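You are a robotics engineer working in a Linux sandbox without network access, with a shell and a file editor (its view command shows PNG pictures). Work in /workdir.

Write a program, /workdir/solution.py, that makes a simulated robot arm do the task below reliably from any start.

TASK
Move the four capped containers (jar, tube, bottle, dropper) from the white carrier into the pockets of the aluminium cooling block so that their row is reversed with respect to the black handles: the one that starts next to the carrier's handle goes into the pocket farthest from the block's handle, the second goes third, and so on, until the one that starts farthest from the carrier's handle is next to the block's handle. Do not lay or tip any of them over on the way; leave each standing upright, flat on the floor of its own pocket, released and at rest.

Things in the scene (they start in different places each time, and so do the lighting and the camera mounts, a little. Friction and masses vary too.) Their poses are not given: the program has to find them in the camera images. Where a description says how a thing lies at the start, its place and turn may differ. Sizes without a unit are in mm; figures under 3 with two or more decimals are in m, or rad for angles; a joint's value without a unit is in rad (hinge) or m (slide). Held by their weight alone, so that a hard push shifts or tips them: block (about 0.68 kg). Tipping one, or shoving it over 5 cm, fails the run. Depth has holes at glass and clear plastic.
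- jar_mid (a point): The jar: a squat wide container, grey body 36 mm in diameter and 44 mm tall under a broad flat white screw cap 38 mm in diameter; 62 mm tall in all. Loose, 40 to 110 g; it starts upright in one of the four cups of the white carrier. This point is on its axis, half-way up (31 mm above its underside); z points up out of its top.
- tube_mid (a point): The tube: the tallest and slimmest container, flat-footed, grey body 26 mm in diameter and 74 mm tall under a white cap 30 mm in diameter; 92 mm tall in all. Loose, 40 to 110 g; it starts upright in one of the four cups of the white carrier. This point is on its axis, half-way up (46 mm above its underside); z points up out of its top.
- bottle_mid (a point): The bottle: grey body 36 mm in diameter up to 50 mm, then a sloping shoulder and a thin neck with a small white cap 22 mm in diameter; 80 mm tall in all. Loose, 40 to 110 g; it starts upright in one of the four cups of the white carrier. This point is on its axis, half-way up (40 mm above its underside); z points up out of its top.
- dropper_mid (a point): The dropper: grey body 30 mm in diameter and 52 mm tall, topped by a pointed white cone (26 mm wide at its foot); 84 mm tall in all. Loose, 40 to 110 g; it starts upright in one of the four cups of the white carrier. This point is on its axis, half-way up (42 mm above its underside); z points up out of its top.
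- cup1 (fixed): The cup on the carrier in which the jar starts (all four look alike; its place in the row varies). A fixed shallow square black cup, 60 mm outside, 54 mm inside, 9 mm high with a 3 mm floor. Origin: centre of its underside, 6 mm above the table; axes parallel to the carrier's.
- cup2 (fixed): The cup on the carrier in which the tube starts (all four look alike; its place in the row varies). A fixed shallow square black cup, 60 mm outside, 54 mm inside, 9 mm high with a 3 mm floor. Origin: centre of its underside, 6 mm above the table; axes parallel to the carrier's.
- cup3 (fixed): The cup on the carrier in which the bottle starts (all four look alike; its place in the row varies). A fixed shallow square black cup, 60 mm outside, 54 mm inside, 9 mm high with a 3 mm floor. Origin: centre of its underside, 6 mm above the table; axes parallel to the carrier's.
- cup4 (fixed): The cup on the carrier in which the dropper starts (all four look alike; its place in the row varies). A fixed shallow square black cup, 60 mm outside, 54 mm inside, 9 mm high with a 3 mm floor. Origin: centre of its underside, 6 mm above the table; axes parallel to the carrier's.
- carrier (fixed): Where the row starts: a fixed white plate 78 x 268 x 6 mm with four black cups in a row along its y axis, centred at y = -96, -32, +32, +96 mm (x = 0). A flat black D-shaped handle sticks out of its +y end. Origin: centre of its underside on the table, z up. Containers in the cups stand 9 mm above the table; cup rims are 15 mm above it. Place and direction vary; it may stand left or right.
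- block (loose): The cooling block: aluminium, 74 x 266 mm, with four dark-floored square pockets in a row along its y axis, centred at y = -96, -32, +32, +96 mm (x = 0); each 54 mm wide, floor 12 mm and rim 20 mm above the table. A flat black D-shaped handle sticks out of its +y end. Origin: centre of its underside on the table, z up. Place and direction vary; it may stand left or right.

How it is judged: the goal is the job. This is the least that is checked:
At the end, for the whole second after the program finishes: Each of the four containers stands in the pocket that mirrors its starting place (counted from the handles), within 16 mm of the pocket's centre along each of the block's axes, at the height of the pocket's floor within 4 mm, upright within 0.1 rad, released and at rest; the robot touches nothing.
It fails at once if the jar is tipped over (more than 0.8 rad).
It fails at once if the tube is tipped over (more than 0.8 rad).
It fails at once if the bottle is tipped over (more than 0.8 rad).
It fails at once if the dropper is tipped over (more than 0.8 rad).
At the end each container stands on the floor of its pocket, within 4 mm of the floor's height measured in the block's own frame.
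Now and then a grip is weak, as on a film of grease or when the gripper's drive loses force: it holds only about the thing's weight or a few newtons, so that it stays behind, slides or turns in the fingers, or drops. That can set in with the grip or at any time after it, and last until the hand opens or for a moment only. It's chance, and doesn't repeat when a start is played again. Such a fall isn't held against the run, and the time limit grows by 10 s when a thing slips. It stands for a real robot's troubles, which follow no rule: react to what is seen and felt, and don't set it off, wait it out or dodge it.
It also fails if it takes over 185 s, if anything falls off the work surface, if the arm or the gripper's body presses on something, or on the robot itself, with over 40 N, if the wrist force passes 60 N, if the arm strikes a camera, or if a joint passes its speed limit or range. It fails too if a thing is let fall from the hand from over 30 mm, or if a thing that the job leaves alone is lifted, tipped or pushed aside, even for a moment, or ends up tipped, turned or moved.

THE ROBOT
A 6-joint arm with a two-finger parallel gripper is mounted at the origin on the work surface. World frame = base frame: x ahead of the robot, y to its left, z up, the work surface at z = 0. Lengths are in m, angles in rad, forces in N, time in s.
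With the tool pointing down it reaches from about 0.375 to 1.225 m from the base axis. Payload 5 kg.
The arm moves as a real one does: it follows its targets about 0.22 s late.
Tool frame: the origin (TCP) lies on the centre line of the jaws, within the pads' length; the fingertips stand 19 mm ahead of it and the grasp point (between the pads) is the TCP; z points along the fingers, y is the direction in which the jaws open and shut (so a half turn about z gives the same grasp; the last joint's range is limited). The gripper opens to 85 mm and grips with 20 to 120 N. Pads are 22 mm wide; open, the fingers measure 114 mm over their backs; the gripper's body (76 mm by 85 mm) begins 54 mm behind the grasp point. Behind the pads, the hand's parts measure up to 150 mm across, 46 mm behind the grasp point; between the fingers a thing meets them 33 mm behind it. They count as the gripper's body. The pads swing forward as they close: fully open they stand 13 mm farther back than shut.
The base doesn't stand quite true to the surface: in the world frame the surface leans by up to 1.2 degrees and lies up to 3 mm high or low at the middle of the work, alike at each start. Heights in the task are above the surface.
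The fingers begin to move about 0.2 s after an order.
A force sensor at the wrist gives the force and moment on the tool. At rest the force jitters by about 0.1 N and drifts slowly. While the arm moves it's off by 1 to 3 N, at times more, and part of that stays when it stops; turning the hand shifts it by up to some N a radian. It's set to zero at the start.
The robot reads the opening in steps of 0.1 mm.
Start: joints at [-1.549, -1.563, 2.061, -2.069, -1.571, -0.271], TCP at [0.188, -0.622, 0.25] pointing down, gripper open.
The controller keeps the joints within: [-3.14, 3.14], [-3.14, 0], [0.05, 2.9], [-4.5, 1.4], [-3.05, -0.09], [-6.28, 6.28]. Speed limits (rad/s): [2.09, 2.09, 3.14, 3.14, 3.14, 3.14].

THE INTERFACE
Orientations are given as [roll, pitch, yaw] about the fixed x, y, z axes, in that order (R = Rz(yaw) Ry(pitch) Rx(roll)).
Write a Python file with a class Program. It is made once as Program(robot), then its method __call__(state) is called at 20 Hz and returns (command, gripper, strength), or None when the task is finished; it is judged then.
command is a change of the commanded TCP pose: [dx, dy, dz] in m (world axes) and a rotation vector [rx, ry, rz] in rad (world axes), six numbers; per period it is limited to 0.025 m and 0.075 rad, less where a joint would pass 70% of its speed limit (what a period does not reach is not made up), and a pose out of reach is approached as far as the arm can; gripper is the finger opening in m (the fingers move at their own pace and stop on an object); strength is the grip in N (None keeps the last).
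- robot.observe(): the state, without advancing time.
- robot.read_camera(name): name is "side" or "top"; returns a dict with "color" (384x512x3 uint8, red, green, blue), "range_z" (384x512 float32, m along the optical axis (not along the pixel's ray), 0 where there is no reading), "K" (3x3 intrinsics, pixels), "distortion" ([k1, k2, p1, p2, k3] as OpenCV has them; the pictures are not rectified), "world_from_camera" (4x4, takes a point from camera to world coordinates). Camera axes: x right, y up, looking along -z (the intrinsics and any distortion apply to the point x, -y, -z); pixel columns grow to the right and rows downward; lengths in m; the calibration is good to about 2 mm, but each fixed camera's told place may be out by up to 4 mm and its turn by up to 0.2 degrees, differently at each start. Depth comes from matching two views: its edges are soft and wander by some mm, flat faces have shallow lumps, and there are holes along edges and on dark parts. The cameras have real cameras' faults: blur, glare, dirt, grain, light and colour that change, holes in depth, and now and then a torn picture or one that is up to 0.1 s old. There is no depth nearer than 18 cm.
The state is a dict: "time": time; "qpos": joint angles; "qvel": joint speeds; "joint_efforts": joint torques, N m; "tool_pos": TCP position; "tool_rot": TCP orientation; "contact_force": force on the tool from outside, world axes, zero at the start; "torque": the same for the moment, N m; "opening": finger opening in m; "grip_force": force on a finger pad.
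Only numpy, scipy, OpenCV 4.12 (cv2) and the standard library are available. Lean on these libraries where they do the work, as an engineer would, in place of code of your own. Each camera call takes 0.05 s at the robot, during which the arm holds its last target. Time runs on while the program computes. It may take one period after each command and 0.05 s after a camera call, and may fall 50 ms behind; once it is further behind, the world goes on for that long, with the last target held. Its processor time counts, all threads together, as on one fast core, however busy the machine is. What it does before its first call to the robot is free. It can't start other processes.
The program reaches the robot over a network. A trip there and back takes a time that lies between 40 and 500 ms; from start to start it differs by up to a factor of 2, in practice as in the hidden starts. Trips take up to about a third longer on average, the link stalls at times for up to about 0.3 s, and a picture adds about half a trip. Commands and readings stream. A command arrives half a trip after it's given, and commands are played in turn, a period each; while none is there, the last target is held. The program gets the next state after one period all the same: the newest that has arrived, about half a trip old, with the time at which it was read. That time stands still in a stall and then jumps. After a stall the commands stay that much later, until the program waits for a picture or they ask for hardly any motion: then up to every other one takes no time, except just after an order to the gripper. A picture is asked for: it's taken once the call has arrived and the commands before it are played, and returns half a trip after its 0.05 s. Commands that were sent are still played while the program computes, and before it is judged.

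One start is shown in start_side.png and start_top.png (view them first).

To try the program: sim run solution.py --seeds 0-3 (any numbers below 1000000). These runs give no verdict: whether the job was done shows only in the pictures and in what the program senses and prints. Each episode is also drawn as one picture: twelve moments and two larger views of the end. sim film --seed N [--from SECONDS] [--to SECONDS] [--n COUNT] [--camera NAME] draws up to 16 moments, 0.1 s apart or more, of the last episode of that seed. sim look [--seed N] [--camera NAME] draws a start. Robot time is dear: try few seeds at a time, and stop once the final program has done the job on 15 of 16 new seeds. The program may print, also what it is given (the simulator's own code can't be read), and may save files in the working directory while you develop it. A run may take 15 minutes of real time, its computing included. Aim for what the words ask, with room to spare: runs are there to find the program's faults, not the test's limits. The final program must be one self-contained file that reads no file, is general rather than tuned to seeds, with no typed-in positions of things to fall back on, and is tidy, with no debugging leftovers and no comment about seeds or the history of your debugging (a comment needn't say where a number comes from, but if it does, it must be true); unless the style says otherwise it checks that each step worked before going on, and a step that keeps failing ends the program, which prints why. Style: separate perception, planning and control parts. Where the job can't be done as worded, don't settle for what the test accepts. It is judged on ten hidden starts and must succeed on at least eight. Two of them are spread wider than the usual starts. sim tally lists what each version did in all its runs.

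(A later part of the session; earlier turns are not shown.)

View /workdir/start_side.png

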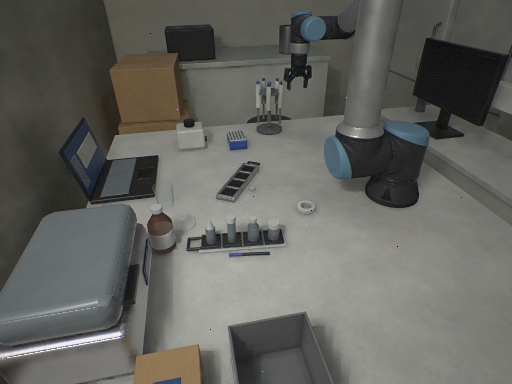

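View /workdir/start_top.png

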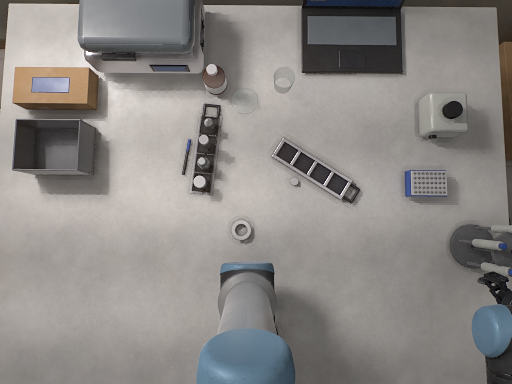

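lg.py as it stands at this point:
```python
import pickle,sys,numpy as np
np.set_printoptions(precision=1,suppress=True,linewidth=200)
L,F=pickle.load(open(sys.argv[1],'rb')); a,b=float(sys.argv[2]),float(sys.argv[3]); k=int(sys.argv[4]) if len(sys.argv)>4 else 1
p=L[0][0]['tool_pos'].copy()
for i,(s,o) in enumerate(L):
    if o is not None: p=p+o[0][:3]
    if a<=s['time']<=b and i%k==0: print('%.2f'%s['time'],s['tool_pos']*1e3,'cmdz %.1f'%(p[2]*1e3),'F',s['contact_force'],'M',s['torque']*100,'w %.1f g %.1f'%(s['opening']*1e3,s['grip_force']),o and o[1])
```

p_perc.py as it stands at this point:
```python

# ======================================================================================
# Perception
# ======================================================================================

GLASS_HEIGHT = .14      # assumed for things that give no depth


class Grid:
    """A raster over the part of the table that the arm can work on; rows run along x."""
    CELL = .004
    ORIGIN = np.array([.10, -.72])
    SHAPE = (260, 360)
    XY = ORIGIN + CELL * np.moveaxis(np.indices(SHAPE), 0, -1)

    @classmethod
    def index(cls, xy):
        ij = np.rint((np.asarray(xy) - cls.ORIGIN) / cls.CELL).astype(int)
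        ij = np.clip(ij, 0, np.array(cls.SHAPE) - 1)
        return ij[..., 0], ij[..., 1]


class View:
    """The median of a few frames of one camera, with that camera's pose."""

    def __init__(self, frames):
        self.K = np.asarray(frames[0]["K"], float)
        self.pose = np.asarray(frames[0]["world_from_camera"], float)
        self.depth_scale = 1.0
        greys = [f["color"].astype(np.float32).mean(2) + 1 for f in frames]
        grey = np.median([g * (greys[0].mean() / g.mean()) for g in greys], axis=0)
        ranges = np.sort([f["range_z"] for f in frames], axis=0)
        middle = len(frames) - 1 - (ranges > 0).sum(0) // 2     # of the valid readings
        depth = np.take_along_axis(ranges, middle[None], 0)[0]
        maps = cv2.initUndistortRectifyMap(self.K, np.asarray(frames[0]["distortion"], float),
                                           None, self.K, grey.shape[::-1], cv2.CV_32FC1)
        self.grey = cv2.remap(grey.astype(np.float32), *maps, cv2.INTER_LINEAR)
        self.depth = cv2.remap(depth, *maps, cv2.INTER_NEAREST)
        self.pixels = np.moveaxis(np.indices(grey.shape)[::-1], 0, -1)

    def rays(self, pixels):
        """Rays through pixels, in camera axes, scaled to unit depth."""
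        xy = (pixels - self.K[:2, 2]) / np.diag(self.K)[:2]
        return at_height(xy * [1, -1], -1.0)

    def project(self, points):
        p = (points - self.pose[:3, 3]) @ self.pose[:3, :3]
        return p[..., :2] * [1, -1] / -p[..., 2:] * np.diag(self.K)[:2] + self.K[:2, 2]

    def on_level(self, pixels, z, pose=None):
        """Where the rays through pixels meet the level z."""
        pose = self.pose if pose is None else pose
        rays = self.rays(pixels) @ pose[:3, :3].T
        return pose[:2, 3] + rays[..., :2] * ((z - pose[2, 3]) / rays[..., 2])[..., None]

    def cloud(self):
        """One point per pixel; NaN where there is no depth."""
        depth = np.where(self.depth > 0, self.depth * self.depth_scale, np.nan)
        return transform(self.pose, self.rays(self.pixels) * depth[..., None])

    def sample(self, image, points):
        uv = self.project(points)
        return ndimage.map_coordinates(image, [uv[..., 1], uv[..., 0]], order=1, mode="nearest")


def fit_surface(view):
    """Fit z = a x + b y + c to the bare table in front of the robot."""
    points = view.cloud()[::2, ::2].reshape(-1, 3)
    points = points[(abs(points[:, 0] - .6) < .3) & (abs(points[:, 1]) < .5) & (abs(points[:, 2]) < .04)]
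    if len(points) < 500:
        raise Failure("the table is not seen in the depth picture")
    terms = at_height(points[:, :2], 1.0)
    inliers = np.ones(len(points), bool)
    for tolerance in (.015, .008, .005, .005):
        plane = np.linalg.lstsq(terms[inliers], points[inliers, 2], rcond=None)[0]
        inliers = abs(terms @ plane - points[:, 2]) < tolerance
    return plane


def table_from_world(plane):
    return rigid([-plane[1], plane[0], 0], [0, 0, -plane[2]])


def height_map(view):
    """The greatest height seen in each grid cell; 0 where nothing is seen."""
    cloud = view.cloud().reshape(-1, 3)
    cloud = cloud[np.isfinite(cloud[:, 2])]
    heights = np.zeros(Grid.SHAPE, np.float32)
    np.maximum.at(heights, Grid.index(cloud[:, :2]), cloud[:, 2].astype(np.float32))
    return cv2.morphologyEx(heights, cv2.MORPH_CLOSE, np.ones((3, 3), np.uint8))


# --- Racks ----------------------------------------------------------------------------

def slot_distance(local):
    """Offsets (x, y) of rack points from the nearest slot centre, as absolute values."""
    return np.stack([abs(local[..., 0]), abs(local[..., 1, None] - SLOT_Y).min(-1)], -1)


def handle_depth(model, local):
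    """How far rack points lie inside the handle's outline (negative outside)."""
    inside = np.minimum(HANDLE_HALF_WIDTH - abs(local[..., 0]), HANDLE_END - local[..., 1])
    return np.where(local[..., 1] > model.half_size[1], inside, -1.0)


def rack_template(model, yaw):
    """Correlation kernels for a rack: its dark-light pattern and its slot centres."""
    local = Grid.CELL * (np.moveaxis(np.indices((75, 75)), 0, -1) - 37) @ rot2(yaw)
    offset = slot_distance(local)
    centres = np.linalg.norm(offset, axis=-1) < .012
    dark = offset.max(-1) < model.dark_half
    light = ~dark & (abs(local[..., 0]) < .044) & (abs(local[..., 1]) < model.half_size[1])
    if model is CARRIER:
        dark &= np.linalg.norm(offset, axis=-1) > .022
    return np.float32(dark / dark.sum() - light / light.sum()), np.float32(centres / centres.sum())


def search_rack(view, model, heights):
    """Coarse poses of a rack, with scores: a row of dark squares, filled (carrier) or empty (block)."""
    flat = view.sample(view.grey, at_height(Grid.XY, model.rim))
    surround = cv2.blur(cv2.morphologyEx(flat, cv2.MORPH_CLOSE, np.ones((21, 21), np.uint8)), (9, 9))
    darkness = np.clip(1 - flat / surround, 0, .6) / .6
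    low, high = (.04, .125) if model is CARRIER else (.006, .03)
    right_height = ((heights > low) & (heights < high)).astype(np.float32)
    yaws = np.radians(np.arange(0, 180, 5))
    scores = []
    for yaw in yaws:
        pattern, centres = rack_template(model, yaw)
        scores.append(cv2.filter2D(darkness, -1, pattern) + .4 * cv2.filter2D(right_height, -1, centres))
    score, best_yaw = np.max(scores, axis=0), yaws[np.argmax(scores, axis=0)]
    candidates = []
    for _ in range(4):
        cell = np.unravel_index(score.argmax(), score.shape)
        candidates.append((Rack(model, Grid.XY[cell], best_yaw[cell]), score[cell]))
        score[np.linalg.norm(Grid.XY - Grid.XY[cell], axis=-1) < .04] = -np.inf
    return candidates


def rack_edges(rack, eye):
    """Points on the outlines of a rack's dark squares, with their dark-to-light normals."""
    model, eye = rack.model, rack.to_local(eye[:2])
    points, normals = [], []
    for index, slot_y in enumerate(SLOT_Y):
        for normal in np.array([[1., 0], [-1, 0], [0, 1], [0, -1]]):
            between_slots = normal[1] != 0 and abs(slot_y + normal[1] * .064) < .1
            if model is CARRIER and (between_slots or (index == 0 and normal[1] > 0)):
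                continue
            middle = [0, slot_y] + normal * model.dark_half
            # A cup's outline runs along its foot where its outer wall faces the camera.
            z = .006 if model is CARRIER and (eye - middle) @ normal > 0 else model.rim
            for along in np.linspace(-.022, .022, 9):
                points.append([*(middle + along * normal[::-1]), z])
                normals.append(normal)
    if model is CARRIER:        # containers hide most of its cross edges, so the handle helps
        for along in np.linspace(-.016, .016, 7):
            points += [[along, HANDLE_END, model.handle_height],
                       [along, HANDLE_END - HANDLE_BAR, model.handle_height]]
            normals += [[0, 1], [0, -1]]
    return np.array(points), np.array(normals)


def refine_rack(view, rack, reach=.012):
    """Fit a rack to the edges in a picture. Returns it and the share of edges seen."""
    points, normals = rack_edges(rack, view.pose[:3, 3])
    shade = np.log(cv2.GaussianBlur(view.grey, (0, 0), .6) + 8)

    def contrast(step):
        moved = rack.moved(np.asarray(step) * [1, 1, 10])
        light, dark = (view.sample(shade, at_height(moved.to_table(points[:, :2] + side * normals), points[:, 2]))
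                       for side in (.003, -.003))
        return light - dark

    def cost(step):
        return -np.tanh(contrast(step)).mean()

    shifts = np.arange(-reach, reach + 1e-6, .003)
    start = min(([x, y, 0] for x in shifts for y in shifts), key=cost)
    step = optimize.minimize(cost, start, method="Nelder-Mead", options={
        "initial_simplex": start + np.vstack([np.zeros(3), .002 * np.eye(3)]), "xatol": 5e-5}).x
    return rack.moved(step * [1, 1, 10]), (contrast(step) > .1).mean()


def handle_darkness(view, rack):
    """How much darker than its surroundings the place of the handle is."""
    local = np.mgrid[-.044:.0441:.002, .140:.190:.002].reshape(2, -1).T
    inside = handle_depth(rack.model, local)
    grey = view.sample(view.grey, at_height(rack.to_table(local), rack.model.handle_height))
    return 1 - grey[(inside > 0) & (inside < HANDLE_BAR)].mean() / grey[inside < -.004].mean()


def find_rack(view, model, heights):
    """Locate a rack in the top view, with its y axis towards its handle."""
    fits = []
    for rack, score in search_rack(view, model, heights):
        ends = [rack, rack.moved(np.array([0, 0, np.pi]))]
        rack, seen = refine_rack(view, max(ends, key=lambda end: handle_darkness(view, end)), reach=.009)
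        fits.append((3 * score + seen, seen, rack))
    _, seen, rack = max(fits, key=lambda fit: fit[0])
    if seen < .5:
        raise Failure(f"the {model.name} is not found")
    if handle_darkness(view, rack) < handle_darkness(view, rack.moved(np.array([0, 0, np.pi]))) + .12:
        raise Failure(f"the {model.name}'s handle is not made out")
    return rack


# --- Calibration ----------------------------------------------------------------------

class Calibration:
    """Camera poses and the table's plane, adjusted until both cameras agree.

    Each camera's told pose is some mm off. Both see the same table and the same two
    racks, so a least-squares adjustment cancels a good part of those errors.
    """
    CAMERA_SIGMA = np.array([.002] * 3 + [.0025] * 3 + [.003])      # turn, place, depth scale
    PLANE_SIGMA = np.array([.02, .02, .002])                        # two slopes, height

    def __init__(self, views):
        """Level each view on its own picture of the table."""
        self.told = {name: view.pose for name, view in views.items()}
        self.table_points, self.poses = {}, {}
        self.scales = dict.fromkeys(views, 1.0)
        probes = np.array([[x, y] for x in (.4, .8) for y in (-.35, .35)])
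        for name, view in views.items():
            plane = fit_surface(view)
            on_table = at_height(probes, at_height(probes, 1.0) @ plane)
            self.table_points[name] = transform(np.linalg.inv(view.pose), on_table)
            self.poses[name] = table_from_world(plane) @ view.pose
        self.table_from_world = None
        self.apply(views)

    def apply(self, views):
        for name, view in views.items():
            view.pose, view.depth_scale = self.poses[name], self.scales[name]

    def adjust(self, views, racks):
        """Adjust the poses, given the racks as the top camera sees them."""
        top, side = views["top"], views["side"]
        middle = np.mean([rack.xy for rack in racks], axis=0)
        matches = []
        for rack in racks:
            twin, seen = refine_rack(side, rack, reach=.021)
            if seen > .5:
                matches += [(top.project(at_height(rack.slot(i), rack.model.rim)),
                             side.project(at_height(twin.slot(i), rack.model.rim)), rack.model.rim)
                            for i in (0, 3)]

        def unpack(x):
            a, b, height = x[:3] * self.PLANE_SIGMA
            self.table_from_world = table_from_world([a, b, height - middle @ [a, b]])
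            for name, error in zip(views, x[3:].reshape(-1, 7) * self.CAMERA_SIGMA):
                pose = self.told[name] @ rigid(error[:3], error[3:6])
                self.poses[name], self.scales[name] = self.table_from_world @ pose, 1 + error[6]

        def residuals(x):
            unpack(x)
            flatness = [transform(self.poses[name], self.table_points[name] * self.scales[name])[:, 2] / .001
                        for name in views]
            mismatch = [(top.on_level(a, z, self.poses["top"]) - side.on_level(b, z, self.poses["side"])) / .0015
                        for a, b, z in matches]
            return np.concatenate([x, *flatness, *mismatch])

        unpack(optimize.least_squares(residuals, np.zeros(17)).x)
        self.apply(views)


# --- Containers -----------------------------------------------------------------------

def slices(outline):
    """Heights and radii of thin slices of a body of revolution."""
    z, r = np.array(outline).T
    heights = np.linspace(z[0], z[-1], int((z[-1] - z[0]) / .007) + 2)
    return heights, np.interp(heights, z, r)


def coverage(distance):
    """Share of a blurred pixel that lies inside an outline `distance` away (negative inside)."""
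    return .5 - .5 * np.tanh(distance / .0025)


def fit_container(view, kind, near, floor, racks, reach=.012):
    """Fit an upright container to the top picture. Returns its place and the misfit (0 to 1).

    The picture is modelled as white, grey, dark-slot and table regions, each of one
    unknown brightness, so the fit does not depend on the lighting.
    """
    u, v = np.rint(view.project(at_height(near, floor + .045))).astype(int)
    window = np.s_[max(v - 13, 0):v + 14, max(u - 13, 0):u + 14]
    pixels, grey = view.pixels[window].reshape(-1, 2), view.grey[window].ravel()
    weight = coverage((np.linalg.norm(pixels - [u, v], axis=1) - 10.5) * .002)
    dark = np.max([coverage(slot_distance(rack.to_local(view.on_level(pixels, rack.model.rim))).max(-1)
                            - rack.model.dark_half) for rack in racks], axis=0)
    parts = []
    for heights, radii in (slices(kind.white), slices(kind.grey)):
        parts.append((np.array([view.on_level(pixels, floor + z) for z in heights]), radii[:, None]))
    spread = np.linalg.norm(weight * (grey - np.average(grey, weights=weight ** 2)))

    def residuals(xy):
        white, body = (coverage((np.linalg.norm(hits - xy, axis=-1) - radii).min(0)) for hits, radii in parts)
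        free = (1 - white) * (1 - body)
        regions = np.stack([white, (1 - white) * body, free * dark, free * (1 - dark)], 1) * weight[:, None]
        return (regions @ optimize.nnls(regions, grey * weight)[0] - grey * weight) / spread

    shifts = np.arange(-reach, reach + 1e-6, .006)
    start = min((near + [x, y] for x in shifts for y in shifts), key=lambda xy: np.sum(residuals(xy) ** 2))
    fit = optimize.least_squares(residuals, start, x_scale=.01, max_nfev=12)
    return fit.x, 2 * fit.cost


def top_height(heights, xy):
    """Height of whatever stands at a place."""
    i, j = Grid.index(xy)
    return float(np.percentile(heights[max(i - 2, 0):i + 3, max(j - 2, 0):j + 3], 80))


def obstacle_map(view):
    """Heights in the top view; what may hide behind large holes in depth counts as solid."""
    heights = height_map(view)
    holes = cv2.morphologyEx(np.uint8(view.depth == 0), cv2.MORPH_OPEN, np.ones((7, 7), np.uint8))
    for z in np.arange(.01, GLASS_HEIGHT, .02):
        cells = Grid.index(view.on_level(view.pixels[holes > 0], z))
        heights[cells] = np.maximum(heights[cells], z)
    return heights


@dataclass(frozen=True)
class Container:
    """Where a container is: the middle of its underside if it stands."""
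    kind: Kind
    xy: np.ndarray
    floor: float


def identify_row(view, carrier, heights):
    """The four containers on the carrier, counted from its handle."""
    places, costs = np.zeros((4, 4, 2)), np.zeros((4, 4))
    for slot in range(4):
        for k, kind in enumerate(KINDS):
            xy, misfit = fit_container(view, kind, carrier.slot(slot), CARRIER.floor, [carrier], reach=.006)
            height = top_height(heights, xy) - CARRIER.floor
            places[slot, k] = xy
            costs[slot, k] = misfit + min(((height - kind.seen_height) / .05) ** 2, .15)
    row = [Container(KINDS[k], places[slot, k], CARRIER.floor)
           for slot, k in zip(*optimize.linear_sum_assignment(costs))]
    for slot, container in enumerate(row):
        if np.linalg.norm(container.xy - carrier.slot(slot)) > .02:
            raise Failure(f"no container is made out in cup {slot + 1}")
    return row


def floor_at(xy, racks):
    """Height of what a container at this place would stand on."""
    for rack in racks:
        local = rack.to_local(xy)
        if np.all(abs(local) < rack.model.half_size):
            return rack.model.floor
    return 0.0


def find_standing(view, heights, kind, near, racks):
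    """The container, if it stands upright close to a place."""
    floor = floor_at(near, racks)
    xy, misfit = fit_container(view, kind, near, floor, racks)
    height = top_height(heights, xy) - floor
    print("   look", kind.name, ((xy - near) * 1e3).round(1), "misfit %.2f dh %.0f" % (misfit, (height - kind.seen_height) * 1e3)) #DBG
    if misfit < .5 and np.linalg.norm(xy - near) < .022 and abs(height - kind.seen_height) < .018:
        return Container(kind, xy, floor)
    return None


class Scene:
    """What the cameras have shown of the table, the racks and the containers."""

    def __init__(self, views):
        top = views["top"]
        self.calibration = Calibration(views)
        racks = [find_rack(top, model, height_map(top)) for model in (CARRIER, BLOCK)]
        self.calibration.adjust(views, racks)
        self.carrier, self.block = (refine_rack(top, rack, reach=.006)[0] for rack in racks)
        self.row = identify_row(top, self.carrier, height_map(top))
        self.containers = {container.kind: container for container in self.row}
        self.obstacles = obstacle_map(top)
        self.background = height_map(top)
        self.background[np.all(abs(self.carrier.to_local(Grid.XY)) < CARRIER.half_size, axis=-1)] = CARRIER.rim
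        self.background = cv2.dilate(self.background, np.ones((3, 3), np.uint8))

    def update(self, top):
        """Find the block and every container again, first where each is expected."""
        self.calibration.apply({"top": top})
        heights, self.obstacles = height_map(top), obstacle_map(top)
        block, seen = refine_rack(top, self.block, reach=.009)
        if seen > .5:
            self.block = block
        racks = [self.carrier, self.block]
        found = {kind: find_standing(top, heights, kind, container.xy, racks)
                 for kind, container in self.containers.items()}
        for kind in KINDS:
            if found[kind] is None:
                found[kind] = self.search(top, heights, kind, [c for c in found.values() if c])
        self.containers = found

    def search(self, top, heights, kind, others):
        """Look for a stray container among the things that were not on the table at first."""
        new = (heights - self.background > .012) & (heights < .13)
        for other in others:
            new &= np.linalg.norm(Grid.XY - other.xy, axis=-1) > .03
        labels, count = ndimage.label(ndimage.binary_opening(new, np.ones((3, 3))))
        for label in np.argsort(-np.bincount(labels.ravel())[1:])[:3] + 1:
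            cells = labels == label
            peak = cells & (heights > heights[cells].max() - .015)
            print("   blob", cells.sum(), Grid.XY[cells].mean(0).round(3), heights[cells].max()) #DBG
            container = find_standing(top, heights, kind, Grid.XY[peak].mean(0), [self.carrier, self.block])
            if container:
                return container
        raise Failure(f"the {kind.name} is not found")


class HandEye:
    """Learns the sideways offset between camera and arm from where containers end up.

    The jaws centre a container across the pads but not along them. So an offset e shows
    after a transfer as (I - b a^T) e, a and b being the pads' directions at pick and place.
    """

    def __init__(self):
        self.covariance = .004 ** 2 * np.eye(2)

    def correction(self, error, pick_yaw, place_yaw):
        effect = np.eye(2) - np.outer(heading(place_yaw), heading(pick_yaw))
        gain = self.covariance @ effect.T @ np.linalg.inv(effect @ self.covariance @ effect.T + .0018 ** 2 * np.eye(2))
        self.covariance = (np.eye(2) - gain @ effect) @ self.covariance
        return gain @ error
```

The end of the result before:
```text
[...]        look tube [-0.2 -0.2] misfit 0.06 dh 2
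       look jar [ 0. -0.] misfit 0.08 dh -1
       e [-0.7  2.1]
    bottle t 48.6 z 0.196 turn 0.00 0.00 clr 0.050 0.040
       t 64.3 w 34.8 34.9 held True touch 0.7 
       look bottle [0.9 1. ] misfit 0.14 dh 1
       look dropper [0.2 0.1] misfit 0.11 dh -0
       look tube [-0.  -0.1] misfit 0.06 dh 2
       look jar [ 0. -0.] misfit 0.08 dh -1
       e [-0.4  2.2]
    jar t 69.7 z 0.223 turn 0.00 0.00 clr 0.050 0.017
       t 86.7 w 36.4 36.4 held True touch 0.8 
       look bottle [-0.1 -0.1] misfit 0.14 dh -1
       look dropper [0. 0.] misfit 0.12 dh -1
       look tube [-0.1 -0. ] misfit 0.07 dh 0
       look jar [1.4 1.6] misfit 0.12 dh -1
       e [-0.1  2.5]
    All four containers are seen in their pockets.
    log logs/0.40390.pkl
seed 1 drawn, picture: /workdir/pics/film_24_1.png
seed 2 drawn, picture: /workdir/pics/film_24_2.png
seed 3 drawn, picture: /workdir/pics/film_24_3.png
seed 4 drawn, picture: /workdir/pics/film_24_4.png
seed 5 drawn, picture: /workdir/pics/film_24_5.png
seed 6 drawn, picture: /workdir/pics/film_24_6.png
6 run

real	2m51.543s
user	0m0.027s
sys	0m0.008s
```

```bash
cd /workdir; python3 lg.py logs/0.36753.pkl 29 32 1; cat > t2.py <<'E'
import pickle,sys
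exec(open('p_head.py').read()+open('p_perc.py').read()+open('p_plan.py').read())
def groups(fn):
    L,F=pickle.load(open(fn,'rb')); G={}
    for t,n,f in F: G.setdefault(t,{}).setdefault(n,[]).append(f)
    return L,list(G.values())
def tile(top,c,S=12):
    u,v=np.rint(top.project(at_height(c.xy,c.floor+.045))).astype(int)
    im=top.grey[v-16:v+17,u-16:u+17]; im=cv2.cvtColor(cv2.resize(np.uint8(im/im.max()*255),None,fx=S,fy=S,interpolation=cv2.INTER_CUBIC),cv2.COLOR_GRAY2BGR)
    for (z,r),col in ((c.kind.white[-1],(0,0,255)),(c.kind.grey[0],(0,255,0)),(c.kind.white[0],(255,0,0))):
        P=top.project(at_height(c.xy+r*heading(np.linspace(0,6.3,30)).T,c.floor+z))
        cv2.polylines(im,[np.int32((P-[u-16,v-16]+.5)*S)],True,col)
    return im
if __name__=='__main__':
  rows=[]
  for fn in sys.argv[1:]:
    L,G=groups(fn); V={k:View(v) for k,v in G[0].items()}; sc=Scene(V)
    r=[tile(V['top'],sc.containers[k],7) for k in KINDS]
    sc.containers={k:Container(k,pocket_of(sc,k),.012) for k in KINDS}; top=View(G[-1]['top']); sc.update(top)
    rows.append(np.hstack(r+[tile(top,sc.containers[k],7) for k in KINDS]))
  cv2.imwrite('v0.png',np.vstack(rows))
E
python3 t2.py logs/0.37657.pkl logs/0.36690.pkl logs/0.36753.pkl logs/0.38203.pkl >/dev/null
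```

View /workdir/v0.png

```text
29.04 [489.3 -42.   93.5] cmdz 79.6 F [ 0.  -0.4  0.5] M [-2.9 -1.8 -0.6] w 66.0 g 0.0 0.066
29.09 [489.2 -42.   91.5] cmdz 77.6 F [ 0.6 -0.3  0.4] M [-4.1 -1.9  0.3] w 66.0 g 0.0 0.066
29.14 [489.3 -42.   89.5] cmdz 75.6 F [ 0.5  0.1 -0. ] M [-4.5 -1.7 -0.7] w 66.0 g 0.0 0.066
29.19 [489.3 -41.9  87.5] cmdz 73.6 F [ 0.  -0.4  0.6] M [-4.6 -1.7 -0.2] w 66.0 g 0.0 0.066
29.24 [489.3 -41.9  85.5] cmdz 71.6 F [ 0.4 -1.4 -0.6] M [-5.2 -1.7  1.9] w 66.0 g 0.0 0.066
29.29 [489.3 -41.8  83.5] cmdz 69.6 F [ 0.5 -1.3  0.2] M [-5.1 -0.5  1.9] w 66.0 g 0.0 0.066
29.34 [489.3 -41.8  81.5] cmdz 67.6 F [ 0.1 -1.  -0. ] M [-3.2 -0.4  0.4] w 66.0 g 0.0 0.066
29.39 [489.3 -41.8  79.5] cmdz 65.6 F [ 0.8 -0.3  0.4] M [-5.5  1.3  1.2] w 66.0 g 0.0 0.066
29.44 [489.3 -41.8  77.5] cmdz 63.6 F [1.  0.2 0.6] M [-4.  -0.   1.2] w 66.0 g 0.0 0.066
29.49 [489.3 -41.7  75.5] cmdz 62.6 F [ 0.7 -0.1 -0.5] M [-4.6  0.3 -0.6] w 66.0 g 0.0 0.066
29.54 [489.3 -41.7  73.5] cmdz 62.6 F [ 0.7 -0.5  0.2] M [-3.3 -0.2 -0.6] w 66.0 g 0.0 0.066
29.59 [489.3 -41.7  71.5] cmdz 62.6 F [ 0.3 -0.8  0.1] M [-5.2  0.6  0.8] w 66.0 g 0.0 0.066
29.64 [489.3 -41.6  69.5] cmdz 62.6 F [ 1.  -0.5 -0.5] M [-5.9 -0.2 -0.5] w 66.0 g 0.0 0.066
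29.69 [489.3 -41.6  67.7] cmdz 62.6 F [ 1.5 -0.7  0.2] M [-2.8 -2.2  1.5] w 66.0 g 0.0 0.066
29.74 [489.3 -41.6  66. ] cmdz 62.6 F [ 0.5 -0.7  0.1] M [-4.2 -0.2  0.6] w 66.0 g 0.0 0.066
29.79 [489.3 -41.5  64.8] cmdz 62.6 F [ 1.1 -0.9  0.2] M [-4.1 -1.4  0.7] w 66.0 g 0.0 0.066
29.84 [489.3 -41.5  63.9] cmdz 62.6 F [ 0.5 -1.1  0.3] M [-4.9 -1.7 -0.2] w 66.0 g 0.0 0.066
29.89 [489.3 -41.5  63.4] cmdz 62.6 F [ 0.6 -0.9  0.3] M [-5.2 -2.3 -0. ] w 66.0 g 0.0 0.066
29.94 [489.3 -41.5  63.1] cmdz 62.6 F [ 0.8 -0.8  0.1] M [-3.3 -0.2  0.8] w 66.0 g 0.0 0
29.99 [489.3 -41.5  62.9] cmdz 62.6 F [ 0.5 -0.8  0.2] M [-5.4 -0.9  1. ] w 66.0 g 0.0 0
30.04 [489.3 -41.5  62.8] cmdz 62.6 F [ 0.5 -0.8  0. ] M [-4.1  0.2 -1.5] w 66.0 g 0.0 0
30.09 [489.3 -41.5  62.7] cmdz 62.6 F [ 0.5 -0.9 -0. ] M [-5.2 -0.7 -1. ] w 66.0 g 0.0 0
30.14 [489.3 -41.5  62.7] cmdz 62.6 F [ 0.3 -0.5  0. ] M [-4.6 -0.8  0.4] w 66.0 g 0.0 0
30.19 [489.3 -41.5  62.7] cmdz 62.6 F [ 0.5 -0.7  0.3] M [-4.1 -1.1  0.3] w 66.0 g 0.0 0
30.24 [489.3 -41.5  62.6] cmdz 62.6 F [ 0.8 -0.5 -0.2] M [-5.2 -2.5  1.2] w 64.6 g 0.0 0
30.29 [489.3 -41.5  62.6] cmdz 62.6 F [ 0.5 -0.5 -0. ] M [-5.2 -2.6 -0.4] w 57.8 g 0.0 0
30.34 [489.3 -41.5  62.6] cmdz 62.6 F [ 0.4 -0.6 -0.1] M [-4.3  0.3  1.1] w 50.4 g 0.0 0
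30.39 [489.3 -41.5  62.6] cmdz 62.6 F [ 0.4 -0.6 -0.1] M [-4.9 -0.2  0.4] w 42.8 g 0.0 0
30.44 [489.3 -41.5  62.6] cmdz 62.6 F [ 1.1 -0.6  0.6] M [  9.9 -32.9  -0.5] w 35.4 g 1.0 0
30.49 [489.4 -41.5  62.6] cmdz 62.6 F [-3.6 -0.  15.5] M [ -7.8 107.7   1.9] w 28.1 g 22.0 0
30.54 [489.4 -41.6  62.7] cmdz 62.6 F [-0.9 -0.2  3.8] M [ 5.5 36.3 -0.7] w 28.1 g 20.7 0
30.59 [489.4 -41.6  62.7] cmdz 62.6 F [-0.7 -0.2  3.9] M [ 3.4 33.6  1.2] w 28.1 g 20.7 0
30.64 [489.4 -41.6  62.7] cmdz 62.6 F [-0.7 -0.1  3.7] M [ 2.5 32.9  1.2] w 28.1 g 20.7 0
30.69 [489.4 -41.6  62.7] cmdz 62.6 F [ 0.5 -0.3  0.4] M [-0.1 -9.   0.8] w 28.1 g 20.5 0
30.74 [489.4 -41.6  62.7] cmdz 63.3 F [ 0.4 -0.6  1.4] M [-8.8 -1.8  1.2] w 28.1 g 20.5 0
30.79 [489.4 -41.5  62.7] cmdz 65.3 F [ 0.3 -0.7  0.6] M [-7.5  2.1 -0.9] w 28.6 g 6.4 0
30.84 [489.3 -41.5  62.6] cmdz 68.7 F [ 0.4 -0.6  0.5] M [-5.7 -0.6  0.1] w 28.7 g 4.7 0
30.89 [489.4 -41.5  62.7] cmdz 73.4 F [ 0.3 -0.5  0.2] M [-6.3 -0.4 -0.1] w 28.7 g 4.4 0
30.94 [489.3 -41.5  62.7] cmdz 79.2 F [ 0.7 -0.7 -0.5] M [-5.9 -3.6 -1.4] w 28.7 g 4.4 0
30.99 [489.3 -41.5  63. ] cmdz 86.0 F [ 0.3 -0.2 -1. ] M [-1.5 -2.4  0.3] w 28.7 g 4.3 0
31.04 [489.2 -41.5  63.8] cmdz 93.7 F [ 0.1  0.1 -0.9] M [-1.1 -3.7  0.2] w 28.7 g 4.2 0
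31.09 [489.2 -41.5  65.4] cmdz 102.2 F [ 0.8 -0.3 -1.3] M [-1.8 -4.   0.9] w 28.7 g 3.9 0
31.14 [489.2 -41.6  68. ] cmdz 111.3 F [ 1.1  0.2 -0.5] M [-4.2 -4.1 -0.2] w 28.7 g 3.4 0
31.19 [489.2 -41.6  71.6] cmdz 120.7 F [ 0.9 -1.2 -0.2] M [-4.6 -0.3  1.1] w 28.7 g 2.6 0
31.24 [489.2 -41.7  76.3] cmdz 130.3 F [ 0.7 -1.1 -0.8] M [-7.8  2.1 -0.9] w 28.6 g 2.7 0
31.29 [489.2 -41.8  82. ] cmdz 140.0 F [ 0.  -1.2  0.8] M [-5.  -0.8  1. ] w 25.5 g 0.0 0
31.34 [489.3 -42.   88.7] cmdz 149.4 F [ 0.4 -0.5  2.3] M [-15.   12.2  -1. ] w 19.6 g 4.3 0
31.39 [489.5 -42.2  96.2] cmdz 158.5 F [-0.6 -1.1  1.5] M [-11.2  12.    1.2] w 14.9 g 4.3 0
31.44 [489.5 -42.4 104.3] cmdz 159.7 F [-0.9 -0.4  0.8] M [-10.7   9.7   1.5] w 9.7 g 4.4 0
31.49 [489.6 -42.6 113. ] cmdz 163.1 F [ 0.4 -0.6 -0.5] M [-8.  -4.2  1.2] w 3.8 g 0.0 0
31.54 [489.6 -42.7 121.9] cmdz 168.3 F [ 1.1 -1.1  0.6] M [-4.8 -1.4  0.9] w 0.1 g 0.0 0
31.59 [489.6 -42.9 131.1] cmdz 174.6 F [ 0.2 -1.3 -1.7] M [-5.3  0.9  0.9] w 0.0 g 0.0 0
31.64 [489.7 -43.  139.8] cmdz 181.4 F [-1.4 -0.7  1.9] M [-5.1 -0.3  0.5] w 0.0 g 0.0 0
31.69 [489.7 -43.2 146.9] cmdz 187.8 F [-0.1 -0.   2.1] M [-5.  -3.3 -1.2] w 0.0 g 0.0 0
31.74 [489.6 -43.2 152.8] cmdz 193.0 F [-0.4  0.3  0.2] M [-4.2 -0.2 -0.7] w 0.0 g 0.0 0
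31.79 [489.4 -43.2 158.2] cmdz 196.4 F [-0.3 -0.4 -0.7] M [-4.3  1.1  1.8] w 0.0 g 0.0 0
31.84 [489.3 -43.3 163.8] cmdz 197.6 F [ 1.1 -0.5  0.2] M [-5.6 -0.  -0. ] w 0.0 g 0.0 0
31.89 [489.2 -43.3 169.6] cmdz 198.8 F [ 0.6  0.2 -1.7] M [-5.1 -0.1  0.1] w 0.0 g 0.0 0.066
31.94 [489.2 -43.4 175.6] cmdz 202.4 F [ 0.6 -1.2 -0.4] M [-4.1 -0.8 -0.5] w 0.0 g 0.0 0.066
31.99 [489.2 -43.5 181.4] cmdz 207.9 F [ 1.3 -1.8  0.5] M [-6.3 -0.6  1.2] w 0.0 g 0.0 0.066
```

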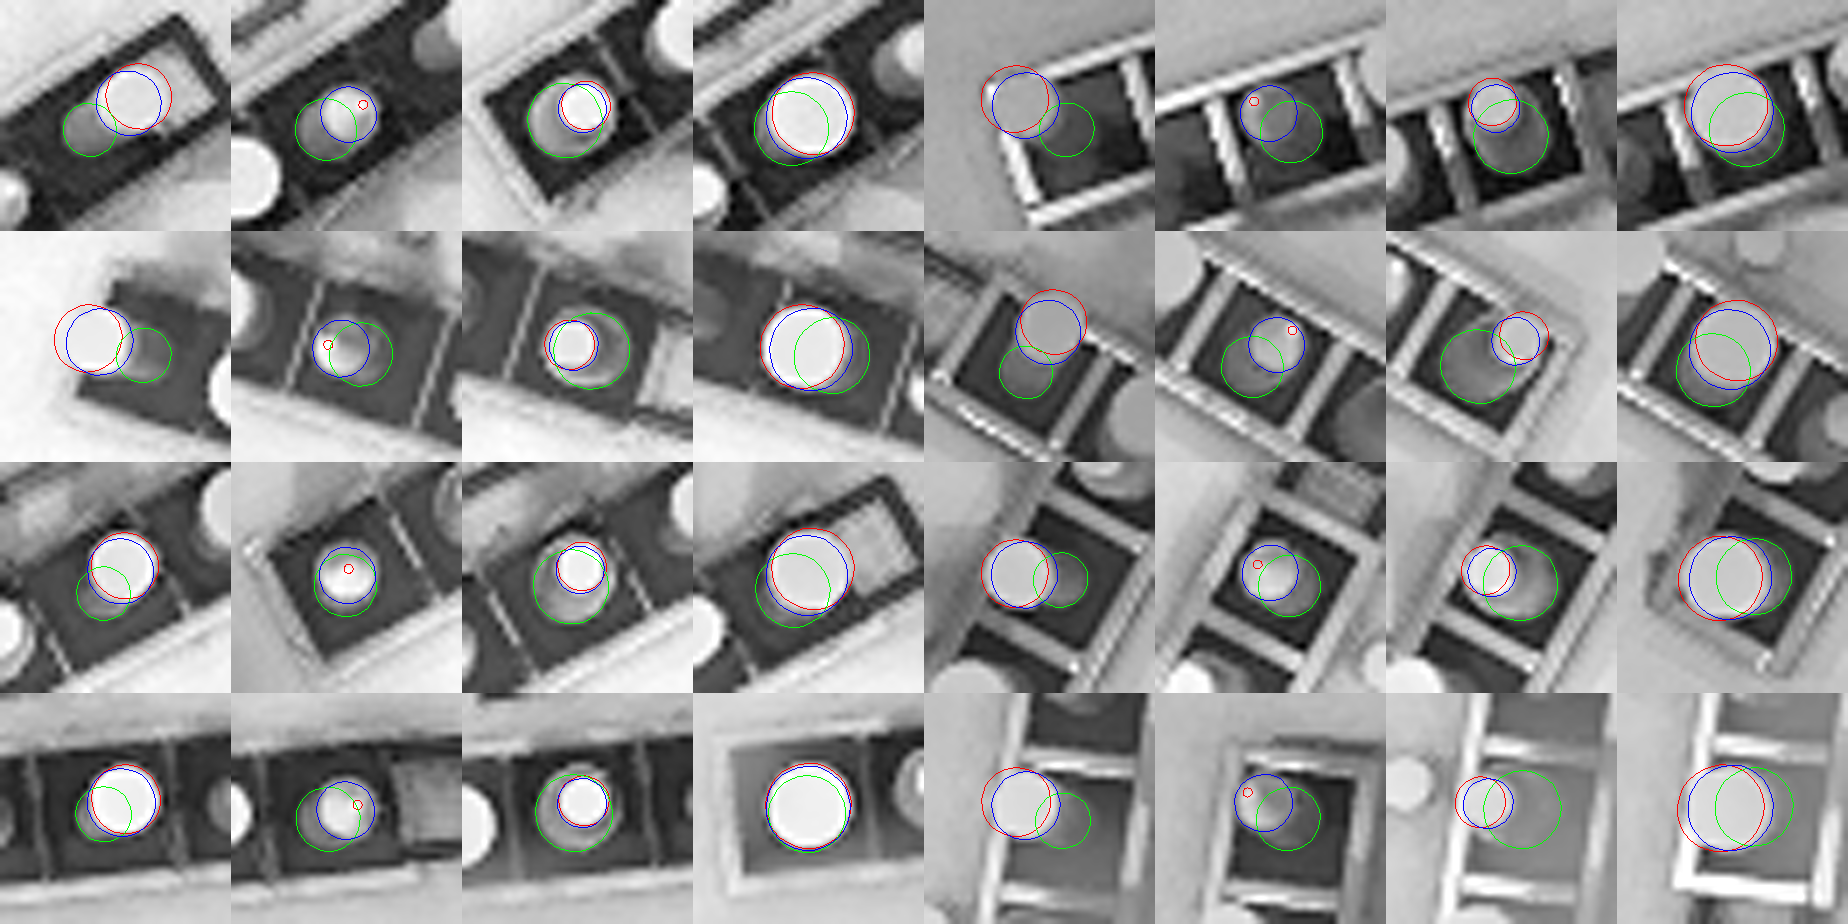

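```bash
cd /workdir; cat > gl.py <<'E'
import pickle,sys,numpy as np,glob
for fn in sys.argv[1:]:
    L,F=pickle.load(open(fn,'rb'))
    seg=[];cur=[]
    for s,o in L:
        if o is not None and o[1]==0: cur.append((s['time'],s['grip_force'],s['opening']*1e3,s['tool_pos'][2]*1e3))
        elif cur: seg.append(np.array(cur)); cur=[]
    for a in seg:
        i=np.argmax(a[:,1]>15)+3; b=a[i:]; k=b[:,1].argmin()
        print(fn,'t %.1f-%.1f g %.1f..%.1f (min at %.1f z %.0f) w %.1f..%.1f'%(a[0,0],a[-1,0],b[:,1].min(),b[:,1].max(),b[k,0],b[k,3],b[:,2].min(),b[:,2].max()))
E
python3 gl.py logs/0.37657.pkl logs/0.36753.pkl
python3 - <<'E'
s=open('p_perc.py').read()
a=s.index('def slices'); b=s.index('def coverage')
s=s[:a]+'''def slices(outline):
    """Thin slices of a body of revolution: heights, radii, and which of them show an upward face."""
    z, r = np.array(outline).T
    heights = np.union1d(z, np.linspace(z[0], z[-1], int((z[-1] - z[0]) / .009) + 2))
    radii = np.interp(heights, z, r)
    return heights, radii, radii > np.append(radii[1:], 0) + 1e-6


'''+s[b:]
a=s.index('    parts = []'); b=s.index('    shifts = np.arange(-reach, reach + 1e-6, .006)')
s=s[:a]+'''    parts = [(np.array([view.on_level(pixels, floor + z) for z in heights]), radii[:, None], upward)
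             for heights, radii, upward in (slices(kind.white), slices(kind.grey))]
    spread = np.linalg.norm(weight * (grey - np.average(grey, weights=weight ** 2)))

    def residuals(xy):
        regions, free = [], 1.0
        for hits, radii, upward in parts:
            distance = np.linalg.norm(hits - xy, axis=-1) - radii
            whole = coverage(distance.min(0))
            regions += [free * whole, free * coverage(distance[upward].min(0))]
            free = free * (1 - whole)
        regions = np.stack(regions + [free * dark, free * (1 - dark)], 1) * weight[:, None]
        return (regions @ optimize.nnls(regions, grey * weight)[0] - grey * weight) / spread

'''+s[b:]
s=s.replace('''    The picture is modelled as white, grey, dark-slot and table regions, each of one
    unknown brightness, so the fit does not depend on the lighting.''','''    The picture is modelled as regions of unknown brightness (cap, body, their brighter
    upward faces, dark slot, table), so the fit does not depend on the lighting.''')
a=s.index('def obstacle_map'); b=s.index('@dataclass(frozen=True)\nclass Container')
s=s[:a]+'''def glass_map(top, side):
    """Greatest height that glass may have in each cell: where both cameras have holes in depth."""
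    holes = [cv2.morphologyEx(np.uint8(view.depth == 0), cv2.MORPH_OPEN, np.ones((5, 5), np.uint8))
             for view in (top, side)]
    side_depth = np.where(cv2.dilate(holes[1], np.ones((3, 3), np.uint8)), 0, side.depth * side.depth_scale)
    heights = np.zeros(Grid.SHAPE, np.float32)
    for z in np.arange(.01, GLASS_HEIGHT, .01):
        points = at_height(top.on_level(top.pixels[holes[0] > 0], z), z)
        seen_through = side.sample(side_depth, points) > (side.pose[:3, 3] - points) @ side.pose[:3, 2] + .02
        heights[Grid.index(points[~seen_through, :2])] = z
    return cv2.morphologyEx(heights, cv2.MORPH_OPEN, np.ones((2, 2), np.uint8))


'''+s[b:]
s=s.replace("GLASS_HEIGHT = .14      # assumed for things that give no depth","GLASS_HEIGHT = .16      # the most that is assumed for things that give no depth")
s=s.replace("        self.obstacles = obstacle_map(top)\n","        self.glass = glass_map(top, views[\"side\"])\n        self.obstacles = np.maximum(height_map(top), self.glass)\n")
s=s.replace("        heights, self.obstacles = height_map(top), obstacle_map(top)\n","        heights = height_map(top)\n        self.obstacles = np.maximum(heights, self.glass)\n")
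open('p_perc.py','w').write(s)
E
python3 t2.py logs/0.37657.pkl logs/0.36690.pkl logs/0.36753.pkl logs/0.38203.pkl
cat > t3.py <<'E'
from t2 import *
import glob
ims=[]
for fn in sorted(glob.glob('data/cap*')):
    V={k:View(v) for k,v in pickle.load(open(fn,'rb')).items()}; sc=Scene(V)
    print(fn,[(c.kind.name[0],list(((sc.carrier.to_local(c.xy)-[0,y])*1e3).round(1).tolist())) for c,y in zip(sc.row,SLOT_Y)])
    ims.append(cv2.applyColorMap(np.uint8(np.clip(sc.obstacles/.2,0,1)*255),cv2.COLORMAP_TURBO)[::-1,::-1])
cv2.imwrite('v1.png',cv2.resize(np.vstack([np.hstack(ims[i*4:i*4+4]) for i in range(3)]),None,fx=1.3,fy=1.3))
E
python3 t3.py
```

View /workdir/v0.png

View /workdir/v1.png

```text
logs/0.37657.pkl t 8.9-19.8 g 19.4..20.6 (min at 9.7 z 72) w 28.2..28.2
logs/0.37657.pkl t 32.4-42.0 g 20.5..21.7 (min at 33.7 z 69) w 28.1..28.1
logs/0.37657.pkl t 54.3-63.1 g 20.5..21.7 (min at 57.5 z 199) w 34.9..34.9
logs/0.37657.pkl t 74.5-82.2 g 5.7..23.4 (min at 75.9 z 89) w 36.3..36.7
logs/0.36753.pkl t 8.9-18.4 g 19.6..19.9 (min at 9.6 z 73) w 28.1..28.1
logs/0.36753.pkl t 29.9-31.8 g 0.0..20.7 (min at 31.3 z 82) w 0.0..28.7
logs/0.36753.pkl t 41.4-49.8 g 20.4..21.8 (min at 45.0 z 172) w 28.1..28.1
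logs/0.36753.pkl t 61.3-70.0 g 19.8..21.3 (min at 62.0 z 59) w 35.0..35.0
logs/0.36753.pkl t 80.9-90.3 g 8.9..23.3 (min at 82.3 z 78) w 36.3..36.6
   look tube [-0.1  4.9] misfit 0.16 dh -0
   look dropper [0.6 2.4] misfit 0.20 dh 1
   look bottle [0.2 1.5] misfit 0.16 dh -5
   look jar [0.1 1.8] misfit 0.09 dh 2
   look tube [-0.3 -2.6] misfit 0.11 dh -2
   look dropper [-3.8  2.6] misfit 0.21 dh 2
   look bottle [-1.   0.1] misfit 0.21 dh 1
   look jar [-1.1  1.7] misfit 0.15 dh 1
   look tube [-0.6  0.9] misfit 0.08 dh 2
   look dropper [-2.  -1.1] misfit 0.11 dh -6
   look bottle [-1.7  0.9] misfit 0.14 dh 1
   look jar [-1.8  0.7] misfit 0.06 dh 4
   look tube [5.7 5. ] misfit 0.13 dh 2
   look dropper [5.4 3.5] misfit 0.19 dh 1
   look bottle [5.7 6.1] misfit 0.23 dh 1
   look jar [5.5 1.5] misfit 0.19 dh -1
data/cap_00.pkl [('d', [3.9, -2.8]), ('t', [1.6, -1.7]), ('b', [0.8, -2.9]), ('j', [4.4, 2.9])]
data/cap_01.pkl [('b', [-2.2, 0.4]), ('t', [-1.1, -3.6]), ('d', [3.0, -2.3]), ('j', [-0.6, 2.2])]
data/cap_02.pkl [('t', [-3.0, 3.5]), ('d', [1.8, -2.2]), ('j', [-0.9, 0.3]), ('b', [0.5, -2.6])]
data/cap_03.pkl [('b', [2.4, 3.8]), ('d', [1.9, -3.5]), ('j', [1.2, -0.9]), ('t', [1.4, -6.7])]
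data/cap_04.pkl [('j', [1.0, 3.0]), ('t', [1.3, 0.1]), ('b', [-0.6, 2.9]), ('d', [2.3, -4.0])]
data/cap_05.pkl [('j', [-1.9, 1.7]), ('t', [1.9, -4.9]), ('d', [-4.4, 1.1]), ('b', [-3.3, -2.2])]
data/cap_06.pkl [('b', [-1.1, 0.1]), ('d', [0.8, -2.1]), ('t', [-0.9, -1.2]), ('j', [-4.9, 2.7])]
data/cap_07.pkl [('b', [2.6, -1.5]), ('j', [0.2, 3.8]), ('d', [2.8, -1.2]), ('t', [-3.8, -1.4])]
data/cap_08.pkl [('d', [3.7, -2.1]), ('b', [-2.6, 0.4]), ('t', [1.1, 0.5]), ('j', [-0.8, 0.4])]
data/cap_09.pkl [('t', [-0.8, 1.1]), ('d', [-1.6, -1.4]), ('b', [-1.7, -2.7]), ('j', [1.8, 0.7])]
data/cap_10.pkl [('b', [-3.0, -4.2]), ('j', [-2.3, -0.4]), ('t', [-2.8, -3.2]), ('d', [-1.7, -1.7])]
data/cap_11.pkl [('t', [1.6, -2.1]), ('b', [0.9, -3.9]), ('j', [-1.0, 2.0]), ('d', [4.5, -3.1])]
```

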